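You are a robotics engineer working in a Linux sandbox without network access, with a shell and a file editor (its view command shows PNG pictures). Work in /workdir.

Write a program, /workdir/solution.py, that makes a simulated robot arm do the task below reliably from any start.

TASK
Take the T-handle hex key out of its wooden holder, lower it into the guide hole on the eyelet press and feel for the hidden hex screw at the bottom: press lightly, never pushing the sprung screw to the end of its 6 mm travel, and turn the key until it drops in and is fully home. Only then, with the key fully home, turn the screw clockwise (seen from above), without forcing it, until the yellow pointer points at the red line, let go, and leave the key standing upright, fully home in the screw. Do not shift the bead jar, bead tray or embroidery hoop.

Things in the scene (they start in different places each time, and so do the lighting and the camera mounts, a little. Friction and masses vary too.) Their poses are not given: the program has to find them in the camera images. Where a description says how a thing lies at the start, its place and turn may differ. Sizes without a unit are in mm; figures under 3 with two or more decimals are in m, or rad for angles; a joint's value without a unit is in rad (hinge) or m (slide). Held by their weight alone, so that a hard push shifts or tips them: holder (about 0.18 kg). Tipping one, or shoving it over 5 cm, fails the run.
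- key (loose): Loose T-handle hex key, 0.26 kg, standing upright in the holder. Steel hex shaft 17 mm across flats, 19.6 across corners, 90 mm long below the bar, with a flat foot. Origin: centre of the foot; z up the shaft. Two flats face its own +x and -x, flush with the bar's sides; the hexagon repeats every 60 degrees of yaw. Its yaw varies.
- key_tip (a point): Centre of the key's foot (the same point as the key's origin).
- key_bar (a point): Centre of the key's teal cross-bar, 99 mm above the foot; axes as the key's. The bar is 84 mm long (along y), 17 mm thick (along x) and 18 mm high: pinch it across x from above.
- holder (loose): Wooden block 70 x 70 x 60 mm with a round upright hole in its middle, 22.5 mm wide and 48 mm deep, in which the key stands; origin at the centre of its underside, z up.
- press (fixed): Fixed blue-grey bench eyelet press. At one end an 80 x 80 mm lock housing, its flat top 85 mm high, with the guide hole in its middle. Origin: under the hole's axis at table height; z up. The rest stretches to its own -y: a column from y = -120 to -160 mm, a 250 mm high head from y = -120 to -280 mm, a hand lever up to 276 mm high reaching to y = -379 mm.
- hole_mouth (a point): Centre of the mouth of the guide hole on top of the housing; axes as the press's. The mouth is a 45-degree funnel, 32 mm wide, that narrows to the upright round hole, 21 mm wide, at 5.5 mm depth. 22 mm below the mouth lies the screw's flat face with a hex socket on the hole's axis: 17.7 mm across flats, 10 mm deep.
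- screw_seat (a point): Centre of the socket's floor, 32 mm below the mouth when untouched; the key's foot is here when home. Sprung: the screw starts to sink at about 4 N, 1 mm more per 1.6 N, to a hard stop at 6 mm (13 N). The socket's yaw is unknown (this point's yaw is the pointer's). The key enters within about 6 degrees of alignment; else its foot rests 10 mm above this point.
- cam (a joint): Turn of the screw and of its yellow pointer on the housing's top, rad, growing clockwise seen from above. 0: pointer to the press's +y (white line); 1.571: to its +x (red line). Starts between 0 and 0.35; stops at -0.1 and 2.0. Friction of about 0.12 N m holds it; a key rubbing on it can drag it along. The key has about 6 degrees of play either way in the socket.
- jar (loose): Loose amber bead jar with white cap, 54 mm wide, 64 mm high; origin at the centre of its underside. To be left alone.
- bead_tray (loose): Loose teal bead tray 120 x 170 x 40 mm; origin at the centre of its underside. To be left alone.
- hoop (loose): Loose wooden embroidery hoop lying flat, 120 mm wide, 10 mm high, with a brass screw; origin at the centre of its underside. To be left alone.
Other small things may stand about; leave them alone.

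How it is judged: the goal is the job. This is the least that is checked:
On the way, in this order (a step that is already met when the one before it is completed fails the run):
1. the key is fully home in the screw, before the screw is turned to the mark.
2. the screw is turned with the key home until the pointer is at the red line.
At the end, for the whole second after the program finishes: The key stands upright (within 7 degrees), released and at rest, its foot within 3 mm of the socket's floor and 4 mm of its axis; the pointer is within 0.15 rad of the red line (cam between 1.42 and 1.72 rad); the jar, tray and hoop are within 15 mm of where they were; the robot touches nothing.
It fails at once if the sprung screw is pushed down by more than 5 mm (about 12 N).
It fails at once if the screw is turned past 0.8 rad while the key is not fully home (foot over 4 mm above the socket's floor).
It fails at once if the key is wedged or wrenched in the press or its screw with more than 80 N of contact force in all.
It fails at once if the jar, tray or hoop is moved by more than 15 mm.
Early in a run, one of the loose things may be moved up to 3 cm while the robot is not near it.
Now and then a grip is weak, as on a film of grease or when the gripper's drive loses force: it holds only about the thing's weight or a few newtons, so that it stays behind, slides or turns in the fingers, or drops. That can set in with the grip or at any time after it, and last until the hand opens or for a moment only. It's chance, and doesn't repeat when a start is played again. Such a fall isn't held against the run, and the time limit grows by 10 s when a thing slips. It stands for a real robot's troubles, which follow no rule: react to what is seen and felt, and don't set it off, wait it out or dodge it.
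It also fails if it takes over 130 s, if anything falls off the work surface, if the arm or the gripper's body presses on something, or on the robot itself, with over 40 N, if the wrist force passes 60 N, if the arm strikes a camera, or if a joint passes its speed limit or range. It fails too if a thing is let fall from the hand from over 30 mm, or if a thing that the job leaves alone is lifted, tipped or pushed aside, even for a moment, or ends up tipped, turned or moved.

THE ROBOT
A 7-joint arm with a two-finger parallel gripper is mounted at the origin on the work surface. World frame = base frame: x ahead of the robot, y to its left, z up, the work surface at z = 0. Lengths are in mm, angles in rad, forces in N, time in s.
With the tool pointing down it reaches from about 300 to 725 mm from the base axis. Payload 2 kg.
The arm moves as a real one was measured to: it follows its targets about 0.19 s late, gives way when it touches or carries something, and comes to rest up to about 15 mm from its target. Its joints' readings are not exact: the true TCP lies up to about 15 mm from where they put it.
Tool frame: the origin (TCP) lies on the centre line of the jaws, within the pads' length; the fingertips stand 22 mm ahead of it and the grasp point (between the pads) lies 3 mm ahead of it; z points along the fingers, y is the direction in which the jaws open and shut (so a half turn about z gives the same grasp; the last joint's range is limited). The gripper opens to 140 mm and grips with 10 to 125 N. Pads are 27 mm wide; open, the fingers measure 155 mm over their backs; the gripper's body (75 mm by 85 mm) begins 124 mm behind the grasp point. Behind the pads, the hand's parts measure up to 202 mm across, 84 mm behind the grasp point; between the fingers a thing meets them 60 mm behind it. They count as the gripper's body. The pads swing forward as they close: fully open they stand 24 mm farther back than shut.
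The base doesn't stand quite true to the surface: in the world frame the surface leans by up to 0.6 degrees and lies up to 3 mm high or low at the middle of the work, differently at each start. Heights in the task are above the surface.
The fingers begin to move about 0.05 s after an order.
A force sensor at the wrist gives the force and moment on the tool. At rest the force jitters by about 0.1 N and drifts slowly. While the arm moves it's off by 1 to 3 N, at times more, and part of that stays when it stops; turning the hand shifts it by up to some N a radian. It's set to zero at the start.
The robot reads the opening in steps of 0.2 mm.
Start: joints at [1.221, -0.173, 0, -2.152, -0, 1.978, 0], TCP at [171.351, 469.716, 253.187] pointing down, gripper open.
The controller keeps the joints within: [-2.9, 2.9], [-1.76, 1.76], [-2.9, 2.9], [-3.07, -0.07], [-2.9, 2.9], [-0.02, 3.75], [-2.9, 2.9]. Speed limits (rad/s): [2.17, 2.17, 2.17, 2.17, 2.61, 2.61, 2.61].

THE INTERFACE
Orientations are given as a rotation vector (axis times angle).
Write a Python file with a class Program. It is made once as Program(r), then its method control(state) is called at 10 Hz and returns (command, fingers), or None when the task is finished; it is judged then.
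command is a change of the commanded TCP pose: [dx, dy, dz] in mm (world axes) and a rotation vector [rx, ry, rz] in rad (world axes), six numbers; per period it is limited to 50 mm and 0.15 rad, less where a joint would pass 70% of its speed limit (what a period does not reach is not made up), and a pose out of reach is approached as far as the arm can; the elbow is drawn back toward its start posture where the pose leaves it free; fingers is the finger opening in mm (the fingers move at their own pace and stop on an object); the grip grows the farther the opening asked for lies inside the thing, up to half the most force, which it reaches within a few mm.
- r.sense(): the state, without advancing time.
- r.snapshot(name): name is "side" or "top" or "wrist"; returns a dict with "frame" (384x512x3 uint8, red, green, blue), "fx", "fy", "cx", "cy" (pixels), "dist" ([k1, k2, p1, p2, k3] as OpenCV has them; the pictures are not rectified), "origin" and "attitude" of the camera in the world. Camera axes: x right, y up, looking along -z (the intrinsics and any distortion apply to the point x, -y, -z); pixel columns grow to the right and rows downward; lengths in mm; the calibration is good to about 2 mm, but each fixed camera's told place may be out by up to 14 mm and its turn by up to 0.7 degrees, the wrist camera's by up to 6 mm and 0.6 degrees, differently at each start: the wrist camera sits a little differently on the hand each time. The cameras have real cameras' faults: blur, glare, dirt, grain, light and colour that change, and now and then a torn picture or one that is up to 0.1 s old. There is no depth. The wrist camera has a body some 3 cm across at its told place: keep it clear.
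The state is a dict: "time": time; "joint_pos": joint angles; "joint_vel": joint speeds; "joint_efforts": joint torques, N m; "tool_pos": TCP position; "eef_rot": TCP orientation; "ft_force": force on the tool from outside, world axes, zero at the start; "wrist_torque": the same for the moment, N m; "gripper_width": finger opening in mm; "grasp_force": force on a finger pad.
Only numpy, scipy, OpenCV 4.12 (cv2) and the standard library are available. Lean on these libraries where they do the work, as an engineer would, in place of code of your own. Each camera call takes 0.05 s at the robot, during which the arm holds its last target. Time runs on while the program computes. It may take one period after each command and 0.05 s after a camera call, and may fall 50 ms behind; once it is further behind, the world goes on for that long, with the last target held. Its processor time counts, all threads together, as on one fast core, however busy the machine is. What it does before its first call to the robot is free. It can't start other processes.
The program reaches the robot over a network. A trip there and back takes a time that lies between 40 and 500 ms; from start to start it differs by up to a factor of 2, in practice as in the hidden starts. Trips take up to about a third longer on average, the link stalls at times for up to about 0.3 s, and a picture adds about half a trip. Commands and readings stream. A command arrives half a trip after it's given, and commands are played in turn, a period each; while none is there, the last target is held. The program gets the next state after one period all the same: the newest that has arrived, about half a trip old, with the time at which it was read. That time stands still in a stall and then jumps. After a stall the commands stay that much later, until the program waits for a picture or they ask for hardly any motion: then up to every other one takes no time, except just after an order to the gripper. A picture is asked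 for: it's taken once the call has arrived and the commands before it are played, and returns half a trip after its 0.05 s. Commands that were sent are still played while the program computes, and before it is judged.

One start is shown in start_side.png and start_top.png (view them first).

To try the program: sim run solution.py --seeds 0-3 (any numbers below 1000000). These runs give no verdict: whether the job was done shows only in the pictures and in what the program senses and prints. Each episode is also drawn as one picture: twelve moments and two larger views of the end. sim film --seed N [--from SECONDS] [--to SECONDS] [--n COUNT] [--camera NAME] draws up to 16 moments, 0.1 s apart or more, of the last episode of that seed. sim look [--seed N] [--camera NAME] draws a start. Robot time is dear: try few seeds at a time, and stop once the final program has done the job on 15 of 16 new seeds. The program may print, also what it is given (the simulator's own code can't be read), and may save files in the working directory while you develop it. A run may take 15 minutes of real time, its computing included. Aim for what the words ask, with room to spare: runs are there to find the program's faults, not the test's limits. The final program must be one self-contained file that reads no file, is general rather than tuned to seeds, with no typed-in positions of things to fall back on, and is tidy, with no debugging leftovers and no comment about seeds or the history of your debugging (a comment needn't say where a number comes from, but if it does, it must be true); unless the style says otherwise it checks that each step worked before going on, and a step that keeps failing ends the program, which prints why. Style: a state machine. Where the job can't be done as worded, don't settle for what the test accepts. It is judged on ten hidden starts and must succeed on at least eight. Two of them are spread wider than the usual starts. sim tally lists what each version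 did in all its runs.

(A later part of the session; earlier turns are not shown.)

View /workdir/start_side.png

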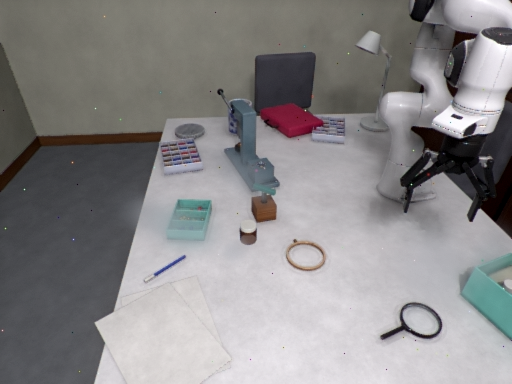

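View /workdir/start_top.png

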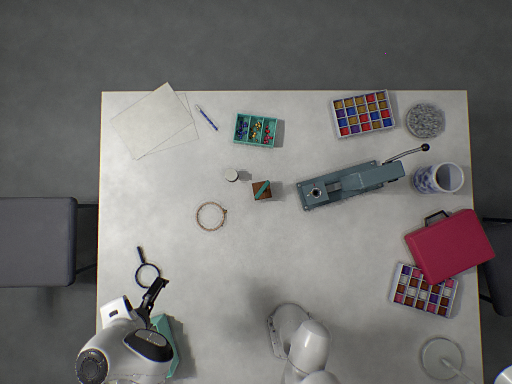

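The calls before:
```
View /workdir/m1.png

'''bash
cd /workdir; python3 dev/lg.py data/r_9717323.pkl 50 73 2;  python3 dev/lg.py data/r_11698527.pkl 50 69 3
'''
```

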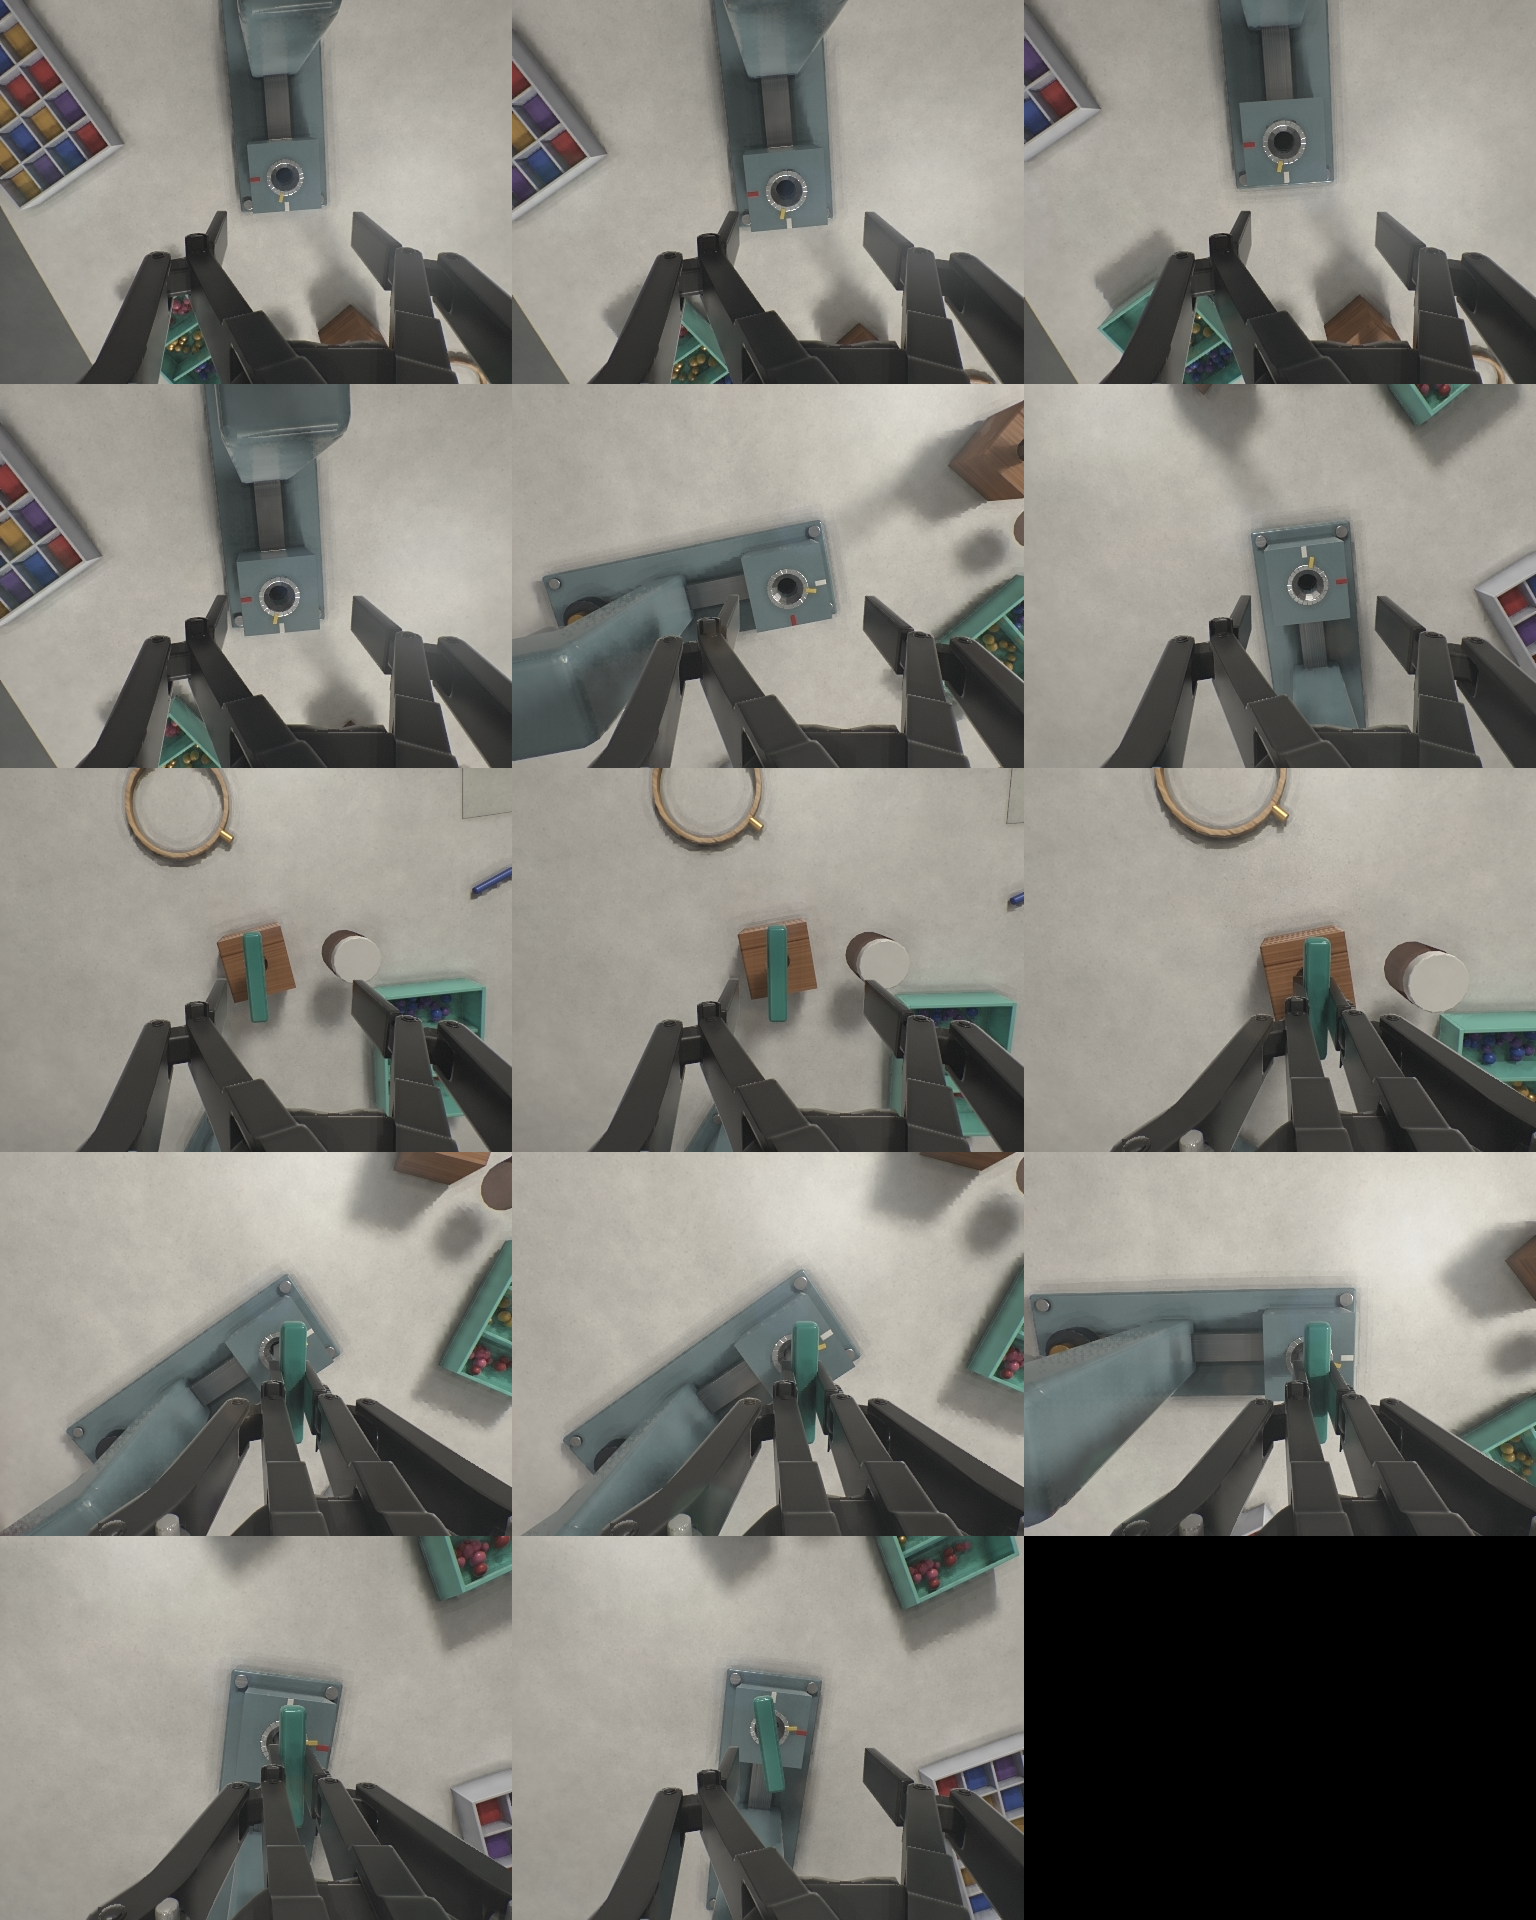

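```text
 50.09 insert c 585.5  -3.1 184.8 | p 580.9  -7.5 185.9 | tilt  -0.1  -0.0 yaw -58.6 -58.9 | F   0.3   0.1  -0.1 M  -0.05   0.09   0.01 w 14.7 g 61
 50.31 insert c 585.4  -3.2 183.9 | p 580.8  -7.6 184.5 | tilt  -0.1  -0.0 yaw -58.6 -58.9 | F  -0.0  -0.3  -0.1 M  -0.07   0.08   0.01 w 14.7 g 61
 50.50 insert c 585.3  -3.2 183.0 | p 580.8  -7.6 183.7 | tilt  -0.1  -0.0 yaw -58.6 -58.9 | F  -0.1  -0.2   0.2 M  -0.05   0.08  -0.00 w 14.7 g 61
 50.67 insert c 585.3  -3.3 182.1 | p 580.8  -7.6 183.0 | tilt  -0.1  -0.0 yaw -58.6 -58.9 | F  -0.1   0.3   0.0 M  -0.06   0.08   0.00 w 14.7 g 61
 50.90 insert c 585.2  -3.3 181.2 | p 580.7  -7.6 182.0 | tilt  -0.1  -0.0 yaw -58.6 -58.9 | F  -0.3  -0.2  -0.1 M  -0.03   0.06   0.00 w 14.7 g 61
 51.11 insert c 585.1  -3.4 180.3 | p 580.7  -7.6 181.1 | tilt  -0.0  -0.0 yaw -58.6 -58.9 | F  -0.1  -0.2  -0.1 M  -0.03   0.06   0.00 w 14.7 g 61
 51.30 insert c 585.0  -3.4 179.4 | p 580.7  -7.6 180.2 | tilt  -0.0   0.0 yaw -58.6 -58.9 | F   0.1  -0.0   0.2 M  -0.03   0.05   0.00 w 14.7 g 61
 51.44 insert c 585.0  -3.4 178.5 | p 580.6  -7.6 179.6 | tilt  -0.0   0.0 yaw -58.6 -58.9 | F   0.1  -0.1  -0.1 M  -0.01   0.06   0.01 w 14.7 g 61
 51.69 insert c 584.9  -3.4 177.6 | p 580.6  -7.7 178.6 | tilt   0.0   0.0 yaw -58.6 -58.9 | F   0.0  -0.0   0.2 M  -0.02   0.03  -0.01 w 14.7 g 61
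 51.89 insert c 584.9  -3.4 176.7 | p 580.6  -7.7 177.7 | tilt   0.0   0.0 yaw -58.6 -58.9 | F  -0.1   0.0   0.1 M  -0.02   0.03  -0.01 w 14.7 g 61
 52.09 insert c 584.9  -3.5 175.9 | p 580.6  -7.7 176.8 | tilt   0.0   0.0 yaw -58.6 -58.9 | F  -0.1   0.0  -0.2 M  -0.02   0.03  -0.00 w 14.7 g 61
 52.24 insert c 584.8  -3.5 174.9 | p 580.6  -7.7 176.1 | tilt   0.0   0.0 yaw -58.6 -58.9 | F  -0.1  -0.0  -0.1 M  -0.02   0.03  -0.01 w 14.7 g 61
 52.48 insert c 584.8  -3.5 174.0 | p 580.6  -7.7 175.1 | tilt   0.0   0.0 yaw -58.6 -58.9 | F   0.1  -0.3  -0.1 M  -0.02   0.03   0.00 w 14.7 g 61
 52.70 insert c 584.8  -3.5 173.1 | p 580.6  -7.7 174.1 | tilt   0.0   0.0 yaw -58.6 -58.9 | F   0.1  -0.1  -0.2 M  -0.02   0.02  -0.00 w 14.7 g 61
 52.88 insert c 584.8  -3.5 172.1 | p 580.6  -7.8 173.3 | tilt   0.0   0.0 yaw -58.6 -58.9 | F   0.2   0.1  -0.1 M  -0.03   0.02   0.00 w 14.7 g 61
 53.08 insert c 584.8  -3.6 171.2 | p 580.6  -7.8 172.4 | tilt   0.0   0.0 yaw -58.6 -58.9 | F  -0.0  -0.1   0.1 M  -0.02   0.01   0.01 w 14.7 g 61
 53.30 insert c 584.8  -3.6 170.3 | p 580.6  -7.8 171.3 | tilt   0.0   0.0 yaw -58.6 -58.9 | F   0.2  -0.1  -0.0 M  -0.02   0.00   0.00 w 14.7 g 61
 53.48 insert c 584.8  -3.6 169.4 | p 580.6  -7.8 170.5 | tilt   0.0   0.0 yaw -58.6 -58.9 | F  -0.0  -0.2   0.2 M  -0.02   0.01   0.00 w 14.7 g 61
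 53.70 insert c 584.7  -3.6 168.7 | p 580.7  -7.8 170.1 | tilt   0.0   0.0 yaw -58.6 -58.9 | F  -0.1   0.1   1.1 M  -0.01   0.10  -0.01 w 14.7 g 61
 53.88 insert c 584.6  -3.6 168.0 | p 580.7  -7.8 170.1 | tilt   0.1   0.0 yaw -58.6 -58.9 | F  -0.3  -0.0   1.3 M  -0.02   0.14   0.00 w 14.7 g 61
 54.04 insert c 584.5  -3.6 167.4 | p 580.7  -7.8 170.1 | tilt   0.1   0.0 yaw -58.6 -58.9 | F  -0.4  -0.1   1.8 M  -0.01   0.20   0.00 w 14.7 g 61
 54.31 insert c 584.3  -3.6 166.9 | p 580.7  -7.8 170.0 | tilt   0.1   0.0 yaw -58.6 -58.9 | F  -0.5  -0.1   2.7 M   0.01   0.28   0.00 w 14.7 g 61
 54.51 insert c 584.1  -3.6 166.5 | p 580.7  -7.8 170.0 | tilt   0.1   0.0 yaw -58.6 -58.9 | F  -0.4  -0.1   3.1 M   0.00   0.32   0.01 w 14.7 g 61
 54.61 insert c 583.8  -3.6 166.2 | p 580.7  -7.8 170.0 | tilt   0.1   0.0 yaw -58.6 -58.9 | F  -0.6   0.0   3.3 M   0.01   0.34   0.01 w 14.7 g 61
 54.90 insert c 583.5  -3.6 166.0 | p 580.7  -7.9 169.9 | tilt   0.1   0.0 yaw -58.6 -58.9 | F  -0.7   0.1   3.9 M   0.01   0.39  -0.00 w 14.7 g 61
 55.08 insert c 583.1  -3.6 165.9 | p 580.7  -7.8 169.9 | tilt   0.1   0.0 yaw -58.6 -58.9 | F  -0.9  -0.0   4.1 M   0.00   0.41   0.01 w 14.7 g 61
 55.25 insert c 582.7  -3.6 165.8 | p 580.7  -7.8 169.8 | tilt   0.1   0.0 yaw -58.6 -58.9 | F  -0.8   0.0   4.3 M   0.02   0.42   0.01 w 14.7 g 61
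 55.48 insert c 582.4  -3.6 165.8 | p 580.7  -7.8 169.6 | tilt   0.1   0.0 yaw -58.6 -58.9 | F  -0.8   0.0   4.5 M   0.01   0.41   0.01 w 14.7 g 61
 55.61 insert c 582.0  -3.6 165.8 | p 580.7  -7.9 169.6 | tilt   0.1   0.0 yaw -58.6 -58.9 | F  -0.7   0.1   4.2 M   0.01   0.42   0.01 w 14.7 g 61
 55.88 insert c 581.6  -3.5 165.8 | p 580.7  -7.8 169.4 | tilt   0.1   0.0 yaw -58.6 -58.9 | F  -0.8  -0.1   4.6 M   0.01   0.41   0.01 w 14.7 g 61
 56.74 seek c 581.3  -3.5 165.8 | p 580.6  -7.8 169.2 | tilt   0.1   0.0 yaw -56.6 -58.9 | F  -0.7  -0.2   5.0 M   0.01   0.39   0.01 w 14.7 g 61
 56.94 seek c 580.9  -3.5 165.9 | p 580.6  -7.8 169.2 | tilt   0.1   0.0 yaw -54.6 -58.9 | F  -0.8  -0.1   4.9 M  -0.00   0.38   0.00 w 14.7 g 61
 57.14 seek c 580.6  -3.5 166.0 | p 580.6  -7.8 169.2 | tilt   0.1   0.0 yaw -52.6 -58.7 | F  -0.7  -0.1   5.0 M  -0.05   0.38   0.01 w 14.7 g 61
 57.30 seek c 580.3  -3.5 166.1 | p 580.7  -7.9 169.2 | tilt   0.1   0.0 yaw -50.6 -57.6 | F  -0.6  -0.5   5.3 M  -0.04   0.35  -0.00 w 14.7 g 61
 57.49 seek c 580.0  -3.5 166.2 | p 580.7  -8.0 169.2 | tilt   0.1   0.0 yaw -48.6 -55.9 | F  -0.1  -0.1   4.9 M  -0.09   0.33  -0.01 w 14.7 g 61
 57.74 seek c 579.8  -3.6 166.3 | p 580.8  -8.1 169.2 | tilt   0.1   0.1 yaw -46.6 -53.4 | F  -0.6  -0.0   5.0 M  -0.09   0.30  -0.00 w 14.7 g 61
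 57.92 seek c 579.6  -3.6 166.4 | p 580.8  -8.0 169.2 | tilt   0.2   0.1 yaw -44.6 -51.7 | F  -0.1   0.2   4.9 M  -0.08   0.28   0.01 w 14.7 g 61
 58.08 seek c 579.3  -3.7 166.5 | p 580.9  -8.0 169.2 | tilt   0.2   0.1 yaw -42.6 -50.0 | F   0.2   0.5   5.0 M  -0.07   0.25   0.00 w 14.7 g 61
 58.33 seek c 579.2  -3.7 166.6 | p 581.0  -7.9 169.2 | tilt   0.2   0.1 yaw -40.6 -47.5 | F   0.4   0.9   5.2 M  -0.07   0.21   0.01 w 14.7 g 61
 58.53 seek c 579.0  -3.8 166.7 | p 581.1  -7.8 169.2 | tilt   0.2   0.1 yaw -38.6 -45.5 | F   0.2   0.7   4.8 M  -0.05   0.17   0.00 w 14.7 g 61
 58.70 seek c 578.9  -3.8 166.8 | p 581.1  -7.8 169.2 | tilt   0.2   0.1 yaw -36.6 -43.8 | F   0.4   1.1   4.8 M  -0.04   0.14   0.01 w 14.7 g 61
 58.90 seek c 578.9  -3.8 166.9 | p 581.2  -7.7 169.3 | tilt   0.2   0.1 yaw -34.6 -41.9 | F   1.0   1.4   4.8 M  -0.04   0.13   0.01 w 14.7 g 61
 59.10 seek c 578.8  -3.8 166.9 | p 581.3  -7.7 169.3 | tilt   0.2   0.1 yaw -32.6 -39.9 | F   1.0   1.1   4.8 M  -0.05   0.09   0.01 w 14.7 g 61
 59.33 seek c 578.8  -3.8 167.0 | p 581.4  -7.6 169.3 | tilt   0.2   0.1 yaw -30.6 -37.5 | F   1.1   1.3   4.6 M  -0.04   0.04   0.01 w 14.7 g 61
 59.53 seek c 578.8  -3.8 167.0 | p 581.5  -7.6 169.3 | tilt   0.3   0.1 yaw -28.6 -35.5 | F   1.3   1.3   4.6 M  -0.05   0.02   0.01 w 14.7 g 61
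 59.72 seek c 578.9  -3.8 167.1 | p 581.5  -7.5 169.3 | tilt   0.3   0.1 yaw -26.6 -33.9 | F   1.8   1.9   4.5 M  -0.05   0.01   0.01 w 14.7 g 61
 59.90 seek c 578.9  -3.8 167.1 | p 581.5  -7.5 169.4 | tilt   0.3   0.1 yaw -24.6 -32.1 | F   1.9   1.7   4.6 M  -0.05   0.01   0.03 w 14.7 g 61
 60.14 seek c 579.0  -3.8 167.1 | p 581.5  -7.4 169.4 | tilt   0.3   0.1 yaw -22.6 -29.7 | F   1.8   1.9   4.5 M  -0.06   0.03   0.01 w 14.7 g 61
 60.32 seek c 579.0  -3.8 167.1 | p 581.5  -7.3 169.3 | tilt   0.3   0.1 yaw -20.6 -28.0 | F   1.6   2.4   4.7 M  -0.07   0.06   0.01 w 14.7 g 61
 60.53 seek c 579.0  -3.8 167.2 | p 581.5  -7.3 169.3 | tilt   0.3   0.1 yaw -18.6 -25.8 | F   1.8   2.1   4.6 M  -0.06   0.04   0.01 w 14.7 g 61
 60.70 seek c 579.0  -3.8 167.2 | p 581.5  -7.2 169.3 | tilt   0.3   0.2 yaw -16.6 -24.2 | F   1.7   2.4   4.5 M  -0.07   0.07   0.00 w 14.7 g 61
 60.94 seek c 579.0  -3.8 167.1 | p 580.6  -6.7 168.5 | tilt   0.2   0.2 yaw -14.6 -21.7 | F   3.5   3.1   0.5 M   0.18  -0.55   0.01 w 14.7 g 61
 61.05 seat c 579.5  -3.7 166.4 | p 580.5  -6.3 166.9 | tilt   0.2   0.2 yaw -13.6 -20.6 | F   3.4   2.8   0.2 M  -0.01  -0.61   0.02 w 14.7 g 61
 61.32 seat c 580.1  -3.6 165.5 | p 580.5  -6.2 166.4 | tilt   0.3   0.2 yaw -13.6 -18.0 | F   3.6   3.4   0.0 M   0.10  -0.64   0.01 w 14.7 g 61
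 61.54 seat c 580.8  -3.5 164.6 | p 580.6  -6.1 166.4 | tilt   0.3   0.2 yaw -13.6 -15.8 | F   3.3   3.4   0.0 M   0.08  -0.65  -0.01 w 14.7 g 61
 61.71 seat c 581.5  -3.4 163.8 | p 580.7  -6.1 166.3 | tilt   0.3   0.2 yaw -13.6 -14.5 | F   3.4   3.6   0.2 M   0.07  -0.63   0.00 w 14.7 g 61
 61.84 seat c 582.1  -3.3 162.9 | p 580.8  -6.1 166.1 | tilt   0.3   0.2 yaw -13.6 -14.2 | F   3.4   3.5   0.5 M   0.09  -0.60  -0.00 w 14.7 g 61
 62.12 seat c 582.7  -3.2 162.1 | p 580.9  -6.1 164.8 | tilt   0.3   0.2 yaw -13.6 -14.1 | F   3.5   3.8   0.5 M   0.11  -0.58   0.01 w 14.7 g 61
 62.27 seat c 583.3  -3.1 161.3 | p 581.0  -6.1 163.9 | tilt   0.2   0.2 yaw -13.6 -14.1 | F   3.4   3.9   0.6 M   0.12  -0.58   0.00 w 14.7 g 61
 62.48 seat c 583.9  -2.9 160.5 | p 581.1  -6.1 162.8 | tilt   0.2   0.2 yaw -13.6 -14.1 | F   3.3   3.9   0.6 M   0.12  -0.57   0.01 w 14.7 g 61
 62.74 seat c 584.4  -2.8 159.8 | p 581.2  -6.0 161.5 | tilt   0.1   0.2 yaw -13.6 -14.1 | F   3.3   3.7   0.5 M   0.13  -0.57   0.01 w 14.7 g 61
 62.93 seat c 585.0  -2.6 159.0 | p 581.3  -6.0 160.7 | tilt   0.1   0.2 yaw -13.6 -14.1 | F   3.1   3.9   0.7 M   0.13  -0.54   0.01 w 14.7 g 61
 63.12 seat c 585.5  -2.4 158.2 | p 581.4  -6.0 160.1 | tilt   0.1   0.2 yaw -13.6 -14.1 | F   2.9   3.7   2.2 M   0.12  -0.38   0.01 w 14.7 g 61
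 63.30 seat c 585.9  -2.3 157.7 | p 581.4  -6.0 160.1 | tilt   0.1   0.2 yaw -13.6 -14.1 | F   2.9   3.9   2.0 M   0.13  -0.37   0.00 w 14.7 g 61
 63.52 seat c 586.2  -2.1 157.2 | p 581.4  -6.0 160.1 | tilt   0.1   0.2 yaw -13.6 -14.1 | F   2.7   3.8   2.4 M   0.12  -0.36   0.01 w 14.7 g 61
 63.67 seat c 586.6  -2.0 156.8 | p 581.4  -6.0 160.1 | tilt   0.1   0.2 yaw -13.6 -14.1 | F   2.7   3.8   2.5 M   0.11  -0.31   0.00 w 14.7 g 61
 63.92 seat c 586.9  -1.9 156.5 | p 581.4  -6.0 160.1 | tilt   0.1   0.2 yaw -13.6 -14.1 | F   2.5   3.7   3.2 M   0.10  -0.26   0.03 w 14.7 g 61
 64.08 seat c 587.1  -1.7 156.2 | p 581.4  -6.0 160.1 | tilt   0.1   0.2 yaw -13.6 -14.1 | F   2.5   3.8   3.4 M   0.10  -0.24   0.01 w 14.7 g 61
 64.31 seat c 587.4  -1.6 156.0 | p 581.4  -6.0 160.1 | tilt   0.1   0.2 yaw -13.6 -14.1 | F   2.3   3.6   3.8 M   0.08  -0.19   0.01 w 14.7 g 61
 64.51 seat c 587.5  -1.5 155.9 | p 581.5  -6.0 160.1 | tilt   0.1   0.2 yaw -13.6 -14.1 | F   2.1   3.6   4.3 M   0.06  -0.10   0.01 w 14.7 g 61
 65.28 turn c 587.6  -1.5 156.1 | p 581.7  -5.9 159.7 | tilt   0.1   0.2 yaw -17.6 -14.1 | F   1.6   3.3   4.4 M  -0.03   0.10   0.01 w 14.7 g 61
 65.49 turn c 587.5  -1.5 156.4 | p 581.7  -5.9 159.7 | tilt   0.1   0.2 yaw -21.6 -14.1 | F   1.6   3.4   4.3 M  -0.03   0.11   0.01 w 14.7 g 61
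 65.57 turn c 587.4  -1.6 156.7 | p 581.7  -5.9 159.7 | tilt   0.1   0.2 yaw -25.6 -14.1 | F   1.6   3.4   4.7 M  -0.03   0.10   0.02 w 14.7 g 61
 65.82 turn c 587.3  -1.6 157.1 | p 581.7  -5.9 159.8 | tilt   0.1   0.2 yaw -29.6 -14.8 | F   1.8   3.2   4.8 M  -0.08   0.10   0.04 w 14.7 g 61
 66.09 turn c 587.2  -1.7 157.4 | p 581.8  -5.9 159.8 | tilt   0.1   0.2 yaw -33.6 -17.2 | F   1.8   2.7   4.3 M  -0.12   0.09   0.04 w 14.7 g 61
 66.27 turn c 587.1  -1.9 157.7 | p 581.9  -5.9 159.9 | tilt   0.1   0.2 yaw -37.6 -20.0 | F   0.8   2.1   4.5 M  -0.26   0.24   0.05 w 14.7 g 61
 66.46 turn c 586.7  -2.1 157.9 | p 581.8  -6.3 159.7 | tilt   0.1   0.2 yaw -41.6 -23.7 | F   0.0   2.2   4.3 M  -0.22   0.62   0.07 w 14.7 g 61
 66.71 turn c 586.1  -2.3 158.2 | p 581.8  -6.5 159.7 | tilt   0.1   0.1 yaw -45.6 -28.5 | F  -0.2   1.3   5.2 M  -0.25   0.88   0.17 w 14.7 g 61
 66.89 turn c 585.2  -2.6 158.5 | p 581.8  -6.7 159.6 | tilt   0.1   0.1 yaw -49.6 -32.1 | F  -0.8   1.6   5.0 M  -0.25   1.07   0.16 w 14.7 g 61
 67.12 turn c 584.1  -2.8 158.9 | p 581.8  -6.9 159.6 | tilt   0.1   0.1 yaw -53.6 -36.6 | F  -1.7   1.2   4.4 M  -0.23   1.33   0.18 w 14.7 g 61
 67.27 turn c 582.9  -3.0 159.2 | p 581.7  -7.0 159.6 | tilt   0.1   0.0 yaw -57.6 -39.5 | F  -2.3   0.8   5.1 M  -0.21   1.40   0.16 w 14.7 g 61
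 67.45 turn c 581.7  -3.2 159.6 | p 581.6  -7.2 159.5 | tilt   0.0   0.0 yaw -61.6 -43.2 | F  -2.3   0.7   4.8 M  -0.17   1.40   0.17 w 14.7 g 61
 67.67 turn c 580.4  -3.4 160.0 | p 581.4  -7.4 159.5 | tilt   0.0  -0.0 yaw -65.6 -47.7 | F  -2.6  -0.2   5.0 M  -0.15   1.40   0.16 w 14.7 g 61
 67.92 turn c 579.2  -3.6 160.4 | p 581.1  -7.5 159.4 | tilt  -0.0  -0.0 yaw -69.6 -52.7 | F  -3.0  -0.3   5.0 M  -0.09   1.40   0.17 w 14.7 g 61
 68.10 turn c 577.9  -3.7 160.7 | p 581.0  -7.6 159.4 | tilt  -0.1  -0.1 yaw -73.6 -56.2 | F  -3.2   0.1   4.8 M  -0.07   1.40   0.16 w 14.7 g 61
 68.28 turn c 576.6  -3.7 161.2 | p 580.8  -7.8 159.2 | tilt  -0.1  -0.1 yaw -77.6 -59.8 | F  -3.7  -0.5   5.3 M  -0.04   1.40   0.16 w 14.7 g 61
 68.47 turn c 575.4  -3.8 161.6 | p 580.6  -7.9 159.0 | tilt  -0.1  -0.1 yaw -81.6 -63.5 | F  -3.7  -0.1   5.9 M  -0.01   1.41   0.16 w 14.7 g 62
 68.72 turn c 574.1  -3.8 162.2 | p 580.3  -8.0 159.0 | tilt  -0.1  -0.1 yaw -85.6 -68.5 | F  -3.6  -0.2   5.6 M   0.01   1.27   0.15 w 14.7 g 62
 68.88 turn c 572.9  -3.8 162.6 | p 579.9  -8.0 159.3 | tilt  -0.1  -0.1 yaw -89.6 -71.6 | F  -3.6  -0.1   5.1 M   0.03   1.04   0.15 w 14.7 g 61
 69.07 turn c 571.9  -3.8 163.0 | p 579.5  -8.1 159.6 | tilt  -0.1  -0.1 yaw -93.6 -75.5 | F  -3.1  -0.5   4.9 M   0.03   0.78   0.14 w 14.7 g 61
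 69.30 turn c 571.3  -3.8 163.7 | p 579.0  -8.1 160.0 | tilt  -0.1  -0.1 yaw -93.6 -80.1 | F  -2.7  -0.8   3.7 M   0.05   0.48   0.13 w 14.7 g 61
 69.49 turn c 570.9  -3.8 164.3 | p 578.6  -8.1 160.1 | tilt  -0.1  -0.1 yaw -93.6 -84.0 | F  -2.0  -0.7   2.7 M   0.05   0.15   0.12 w 14.7 g 61
 69.72 turn c 570.8  -3.7 164.6 | p 578.1  -8.1 160.1 | tilt  -0.1  -0.1 yaw -93.6 -88.5 | F  -1.7  -1.2   2.7 M   0.06  -0.16   0.12 w 14.7 g 61
 69.92 turn c 571.0  -3.7 164.9 | p 577.8  -8.1 160.1 | tilt  -0.1  -0.1 yaw -93.6 -91.5 | F  -1.1  -1.2   2.1 M   0.04  -0.40   0.10 w 14.7 g 61
 70.11 turn c 571.3  -3.7 165.1 | p 577.7  -8.1 160.1 | tilt  -0.1  -0.1 yaw -93.6 -92.1 | F  -1.2  -1.0   1.2 M   0.05  -0.53   0.11 w 14.7 g 61
 71.01 open c 571.3  -3.7 165.1 | p 577.7  -8.1 160.1 | tilt  -0.1  -0.1 yaw -93.6 -92.2 | F  -1.0  -1.0   0.8 M   0.05  -0.57   0.09 w 14.7 g 61
 71.22 open c 571.3  -3.7 165.1 | p 577.7  -8.1 160.1 | tilt  -0.1  -0.1 yaw -93.6 -92.2 | F  -1.3  -1.2   0.9 M   0.04  -0.58   0.10 w 14.7 g 61
 71.41 open c 571.3  -3.7 165.1 | p 577.1  -8.1 160.3 | tilt  -0.1  -0.1 yaw -93.6 -92.4 | F  -2.4  -0.8   3.1 M   0.04   0.10  -0.01 w 41.2 g 0
 71.58 open c 571.3  -3.7 165.1 | p 577.3  -8.1 162.5 | tilt   0.1  -0.1 yaw -93.6 -92.5 | F  -2.9  -1.4   3.5 M   0.01   0.10  -0.00 w 85.1 g 0
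 71.73 open c 571.3  -3.7 165.1 | p 577.2  -8.1 163.1 | tilt   0.1  -0.1 yaw -93.6 -92.5 | F  -2.8  -1.3   3.3 M   0.00   0.09  -0.00 w 89.9 g 0
 71.97 open c 571.3  -3.7 179.2 | p 576.9  -8.1 162.9 | tilt   0.1  -0.1 yaw -93.6 -92.5 | F  -2.6  -1.3   3.0 M  -0.00   0.09  -0.00 w 89.9 g 0
 72.20 open c 571.3  -3.7 200.9 | p 576.8  -8.0 162.8 | tilt   0.1  -0.1 yaw -93.6 -92.5 | F  -2.6  -1.2   3.0 M  -0.01   0.09  -0.01 w 89.9 g 0
 72.41 open c 574.0  -4.2 206.8 | p 576.8  -8.1 162.9 | tilt   0.1  -0.1 yaw -93.6 -92.5 | F  -2.6  -1.3   2.8 M  -0.01   0.08  -0.00 w 89.9 g 0
 72.59 open c 588.1  -7.0 215.9 | p 577.6  -8.1 165.6 | tilt   0.4  -0.1 yaw -93.6 -92.5 | F  -2.9  -1.5   2.5 M  -0.00   0.11  -0.00 w 89.9 g 0
 72.81 open c 597.2  -8.8 221.8 | p 577.1  -7.9 183.2 | tilt   0.8  -0.1 yaw -93.6 -92.6 | F  -2.4  -1.8   2.7 M  -0.01   0.13  -0.02 w 89.9 g 0
 50.17 insert c 600.5  82.8 174.1 | p 597.6  77.9 176.0 | tilt   0.0   0.1 yaw  -8.8  -8.3 | F   0.1  -0.3   0.2 M  -0.04   0.05   0.01 w 14.7 g 61
 50.47 insert c 600.4  82.7 172.8 | p 597.6  77.9 174.6 | tilt   0.0   0.1 yaw  -8.8  -8.3 | F   0.0  -0.3   0.4 M  -0.04   0.05   0.01 w 14.7 g 61
 50.77 insert c 600.4  82.7 171.5 | p 597.6  77.9 173.4 | tilt   0.0   0.0 yaw  -8.8  -8.3 | F  -0.0  -0.4   0.2 M  -0.03   0.03  -0.00 w 14.7 g 61
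 51.04 insert c 600.3  82.7 170.3 | p 597.5  78.0 172.2 | tilt   0.0   0.1 yaw  -8.8  -8.3 | F   0.1  -0.2   0.3 M  -0.02   0.02   0.00 w 14.7 g 61
 51.35 insert c 600.3  82.7 169.0 | p 597.5  78.0 170.9 | tilt   0.0   0.1 yaw  -8.8  -8.3 | F   0.1  -0.2   0.1 M  -0.01   0.03  -0.00 w 14.7 g 61
 51.67 insert c 600.3  82.7 167.7 | p 597.5  78.0 169.6 | tilt   0.0   0.1 yaw  -8.8  -8.3 | F  -0.1  -0.1  -0.1 M  -0.00   0.03  -0.01 w 14.7 g 61
 51.96 insert c 600.2  82.7 166.4 | p 597.5  78.0 168.4 | tilt   0.0   0.1 yaw  -8.8  -8.3 | F  -0.2   0.0   0.7 M  -0.01   0.05   0.01 w 14.7 g 61
 52.25 insert c 600.1  82.7 165.2 | p 597.6  78.0 168.3 | tilt   0.0   0.1 yaw  -8.8  -8.3 | F  -0.3  -0.1   1.2 M  -0.02   0.14  -0.01 w 14.7 g 61
 52.57 insert c 599.9  82.6 164.3 | p 597.6  78.0 168.2 | tilt   0.0   0.1 yaw  -8.8  -8.3 | F  -0.4  -0.3   2.0 M  -0.04   0.22   0.00 w 14.7 g 61
 52.79 insert c 599.5  82.6 163.6 | p 597.6  78.0 168.2 | tilt   0.1   0.1 yaw  -8.8  -8.3 | F  -0.6  -0.3   2.4 M  -0.04   0.28   0.01 w 14.7 g 61
 53.14 insert c 599.1  82.5 163.1 | p 597.9  78.0 168.1 | tilt   0.1   0.1 yaw  -8.8  -8.3 | F  -0.6  -0.3   3.2 M  -0.06   0.29   0.01 w 14.7 g 61
 53.47 insert c 598.8  82.5 162.8 | p 598.1  77.9 168.0 | tilt   0.2   0.1 yaw  -8.8  -8.3 | F  -0.6  -0.4   3.7 M  -0.08   0.30   0.02 w 14.7 g 61
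 53.76 insert c 598.4  82.4 162.6 | p 598.2  77.9 168.0 | tilt   0.2   0.1 yaw  -8.8  -8.3 | F  -0.8  -0.3   3.9 M  -0.08   0.30   0.01 w 14.7 g 61
 54.07 insert c 598.0  82.3 162.4 | p 598.2  77.9 167.8 | tilt   0.2   0.1 yaw  -8.8  -8.3 | F  -0.6  -0.3   4.0 M  -0.07   0.28   0.01 w 14.7 g 61
 54.36 insert c 597.7  82.2 162.3 | p 598.2  77.9 167.7 | tilt   0.2   0.1 yaw  -8.8  -8.3 | F  -0.4  -0.4   4.2 M  -0.06   0.28   0.01 w 14.7 g 61
 55.12 seek c 597.4  82.2 162.2 | p 598.2  77.9 167.6 | tilt   0.2   0.1 yaw  -6.8  -8.3 | F  -0.5  -0.4   4.3 M  -0.04   0.24   0.01 w 14.7 g 61
 55.43 seek c 597.1  82.1 162.2 | p 598.2  78.0 167.6 | tilt   0.2   0.1 yaw  -3.8  -8.3 | F  -0.5  -0.6   4.5 M  -0.14   0.24   0.02 w 14.7 g 61
 55.74 seek c 596.9  81.8 162.1 | p 598.2  78.0 167.6 | tilt   0.2   0.1 yaw  -0.8  -6.9 | F  -0.4  -1.0   4.5 M  -0.26   0.17  -0.00 w 14.7 g 61
 56.04 seek c 596.7  81.5 161.9 | p 597.7  77.9 166.9 | tilt   0.1   0.1 yaw   2.2  -4.3 | F   0.3  -0.4   1.0 M  -0.25  -0.04   0.00 w 14.7 g 61
 56.33 seat c 596.9  81.2 160.8 | p 595.6  78.2 161.3 | tilt  -0.0   0.1 yaw   2.2  -1.5 | F   0.8  -0.9  -0.2 M  -0.23  -0.20   0.00 w 14.7 g 61
 56.62 seat c 597.1  81.0 159.4 | p 595.6  78.0 161.3 | tilt  -0.0   0.2 yaw   2.2   1.1 | F   1.1  -1.0  -0.2 M  -0.17  -0.19  -0.00 w 14.7 g 61
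 56.88 seat c 597.4  80.8 158.1 | p 595.6  78.0 161.0 | tilt  -0.0   0.2 yaw   2.2   1.6 | F   1.2  -0.9   0.3 M  -0.21  -0.16  -0.00 w 14.7 g 61
 57.25 seat c 597.6  80.6 156.8 | p 595.6  78.0 159.3 | tilt  -0.0   0.2 yaw   2.2   1.6 | F   0.9  -0.6  -0.2 M  -0.16  -0.15   0.01 w 14.7 g 61
 57.53 seat c 597.7  80.4 155.5 | p 595.7  78.0 158.7 | tilt  -0.0   0.2 yaw   2.2   1.6 | F   0.7  -0.6   1.4 M  -0.16   0.01   0.01 w 14.7 g 61
 57.84 seat c 597.7  80.2 154.6 | p 595.8  78.0 158.7 | tilt  -0.0   0.2 yaw   2.2   1.6 | F   0.7  -0.7   1.6 M  -0.17   0.04   0.02 w 14.7 g 61
 58.12 seat c 597.5  80.0 153.8 | p 595.8  78.0 158.7 | tilt  -0.0   0.2 yaw   2.2   1.6 | F   0.5  -0.7   2.3 M  -0.18   0.11   0.01 w 14.7 g 61
 58.45 seat c 597.3  79.8 153.2 | p 595.8  78.0 158.7 | tilt  -0.0   0.2 yaw   2.2   1.6 | F   0.3  -0.7   3.0 M  -0.18   0.20   0.02 w 14.7 g 61
 58.75 seat c 597.0  79.6 152.8 | p 595.9  78.0 158.6 | tilt  -0.0   0.2 yaw   2.2   1.6 | F   0.3  -0.6   3.5 M  -0.18   0.22   0.00 w 14.7 g 61
 59.05 seat c 596.7  79.4 152.5 | p 596.1  78.0 158.6 | tilt   0.0   0.2 yaw   2.2   1.6 | F   0.3  -0.8   3.7 M  -0.19   0.21   0.01 w 14.7 g 61
 59.33 seat c 596.4  79.2 152.3 | p 596.2  78.0 158.5 | tilt   0.1   0.2 yaw   2.2   1.6 | F   0.2  -0.8   4.1 M  -0.17   0.24   0.01 w 14.7 g 61
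 59.65 turn c 596.1  79.0 152.3 | p 596.2  78.0 158.2 | tilt   0.1   0.2 yaw   0.2   1.6 | F   0.3  -0.7   4.1 M  -0.17   0.22   0.01 w 14.7 g 61
 60.41 turn c 595.8  78.8 152.7 | p 596.2  78.1 158.1 | tilt   0.1   0.2 yaw  -5.8   1.6 | F   0.2  -0.8   4.2 M  -0.18   0.23   0.01 w 14.7 g 61
 60.73 turn c 595.5  78.6 153.1 | p 596.4  77.9 158.2 | tilt   0.1   0.2 yaw -11.8  -0.2 | F   0.1  -0.3   4.5 M  -0.03   0.17   0.01 w 14.7 g 61
 61.03 turn c 595.3  78.7 153.5 | p 596.5  77.6 158.2 | tilt   0.1   0.2 yaw -17.8  -5.7 | F  -0.4   0.3   4.2 M   0.16   0.25   0.03 w 14.7 g 61
 61.29 turn c 595.0  79.1 153.9 | p 596.5  77.3 158.2 | tilt   0.1   0.2 yaw -23.8 -10.4 | F  -0.5   0.5   4.4 M   0.31   0.25   0.12 w 14.7 g 61
 61.59 turn c 594.6  79.5 154.3 | p 596.5  77.2 158.2 | tilt   0.1   0.1 yaw -29.8 -16.2 | F  -0.7   0.7   4.3 M   0.29   0.28   0.11 w 14.7 g 61
 61.92 turn c 594.3  79.9 154.7 | p 596.5  77.2 158.2 | tilt   0.1   0.1 yaw -35.8 -22.1 | F  -1.3   1.5   4.4 M   0.24   0.33   0.10 w 14.7 g 61
 62.22 turn c 593.8  80.3 155.1 | p 596.5  77.2 158.2 | tilt   0.1   0.0 yaw -41.8 -27.9 | F  -1.4   1.0   4.0 M   0.20   0.36   0.11 w 14.7 g 61
 62.50 turn c 593.3  80.5 155.5 | p 596.5  77.1 158.1 | tilt   0.1  -0.0 yaw -47.8 -33.5 | F  -1.8   1.2   4.1 M   0.15   0.42   0.10 w 14.7 g 61
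 62.82 turn c 592.7  80.7 155.8 | p 596.4  77.1 158.0 | tilt   0.1  -0.1 yaw -53.8 -39.9 | F  -1.9   1.4   4.2 M   0.13   0.45   0.10 w 14.7 g 61
 63.12 turn c 592.1  80.8 156.3 | p 596.3  77.0 158.0 | tilt   0.1  -0.1 yaw -59.8 -46.0 | F  -1.9   1.8   5.0 M   0.13   0.48   0.10 w 14.7 g 61
 63.42 turn c 591.4  80.9 156.8 | p 596.2  77.0 157.9 | tilt   0.1  -0.2 yaw -65.8 -51.8 | F  -2.6   2.2   4.7 M   0.11   0.54   0.09 w 14.7 g 61
 63.71 turn c 590.7  81.0 157.4 | p 596.1  76.9 157.9 | tilt   0.1  -0.2 yaw -71.8 -57.7 | F  -2.1   3.0   5.1 M   0.11   0.50   0.09 w 14.7 g 61
 64.03 turn c 590.1  81.1 157.9 | p 595.8  76.9 158.2 | tilt   0.1  -0.2 yaw -77.8 -64.1 | F  -1.7   3.2   4.4 M   0.14   0.33   0.07 w 14.7 g 61
 64.32 turn c 589.7  81.3 158.4 | p 595.6  76.8 158.4 | tilt   0.2  -0.2 yaw -83.8 -69.8 | F  -1.7   3.5   4.4 M   0.13   0.22   0.07 w 14.7 g 61
 64.63 turn c 589.5  81.4 158.7 | p 595.4  76.7 158.5 | tilt   0.2  -0.2 yaw -89.8 -76.1 | F  -0.3   4.0   3.7 M   0.13   0.09   0.07 w 14.7 g 61
 64.92 turn c 589.4  81.5 159.6 | p 595.2  76.7 158.5 | tilt   0.1  -0.2 yaw -89.8 -82.0 | F  -0.9   3.9   3.6 M   0.11   0.06   0.06 w 14.7 g 61
 65.20 turn c 589.4  81.6 160.3 | p 595.1  76.7 158.6 | tilt   0.1  -0.2 yaw -89.8 -87.1 | F  -0.7   4.4   3.5 M   0.09   0.03   0.05 w 14.7 g 61
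 65.49 turn c 589.4  81.7 160.9 | p 595.1  76.7 158.6 | tilt   0.1  -0.2 yaw -89.8 -88.3 | F  -0.7   4.5   3.0 M   0.10   0.05   0.05 w 14.7 g 61
 66.32 open c 589.4  81.7 161.1 | p 595.1  76.7 158.6 | tilt   0.1  -0.2 yaw -89.8 -88.4 | F  -0.6   4.4   2.4 M   0.10   0.03   0.04 w 14.7 g 61
 66.62 open c 589.4  81.7 161.1 | p 594.6  76.7 158.1 | tilt   0.1  -0.2 yaw -89.8 -88.6 | F  -0.5   4.7   2.4 M   0.15   0.00  -0.07 w 39.3 g 0
 66.91 open c 589.4  81.7 161.1 | p 594.7  76.7 158.5 | tilt   0.1  -0.2 yaw -89.8 -88.7 | F  -0.5   4.3   2.3 M   0.13  -0.00  -0.07 w 89.9 g 0
 67.22 open c 589.4  81.7 165.3 | p 594.7  76.8 158.6 | tilt   0.1  -0.2 yaw -89.8 -88.7 | F  -0.3   4.3   2.3 M   0.15  -0.02  -0.08 w 89.9 g 0
 67.51 open c 589.4  81.7 197.0 | p 594.6  77.4 158.6 | tilt   0.1  -0.2 yaw -89.8 -88.7 | F  -0.4   4.5   2.4 M   0.13  -0.02  -0.07 w 89.9 g 0
 67.82 open c 598.3  80.0 206.3 | p 595.9  77.9 163.5 | tilt   0.6  -0.0 yaw -89.8 -88.8 | F  -0.0   4.4   1.7 M   0.13  -0.02  -0.06 w 89.9 g 0
 68.09 open c 614.9  76.7 215.8 | p 595.3  78.2 190.2 | tilt   1.1   0.1 yaw -89.8 -88.8 | F   0.3   3.8   3.8 M   0.13   0.04  -0.08 w 89.9 g 0
 68.40 open c 614.9  76.7 215.8 | p 600.0  76.1 206.7 | tilt   1.4   0.2 yaw -89.8 -89.1 | F  -0.3   4.6   1.6 M   0.12   0.08  -0.09 w 89.9 g 0
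 68.72 open c 614.9  76.7 215.8 | p 613.9  72.5 216.4 | tilt   1.6   0.1 yaw -89.8 -89.5 | F  -0.2   4.0   2.8 M   0.12   0.02  -0.09 w 89.9 g 0
```

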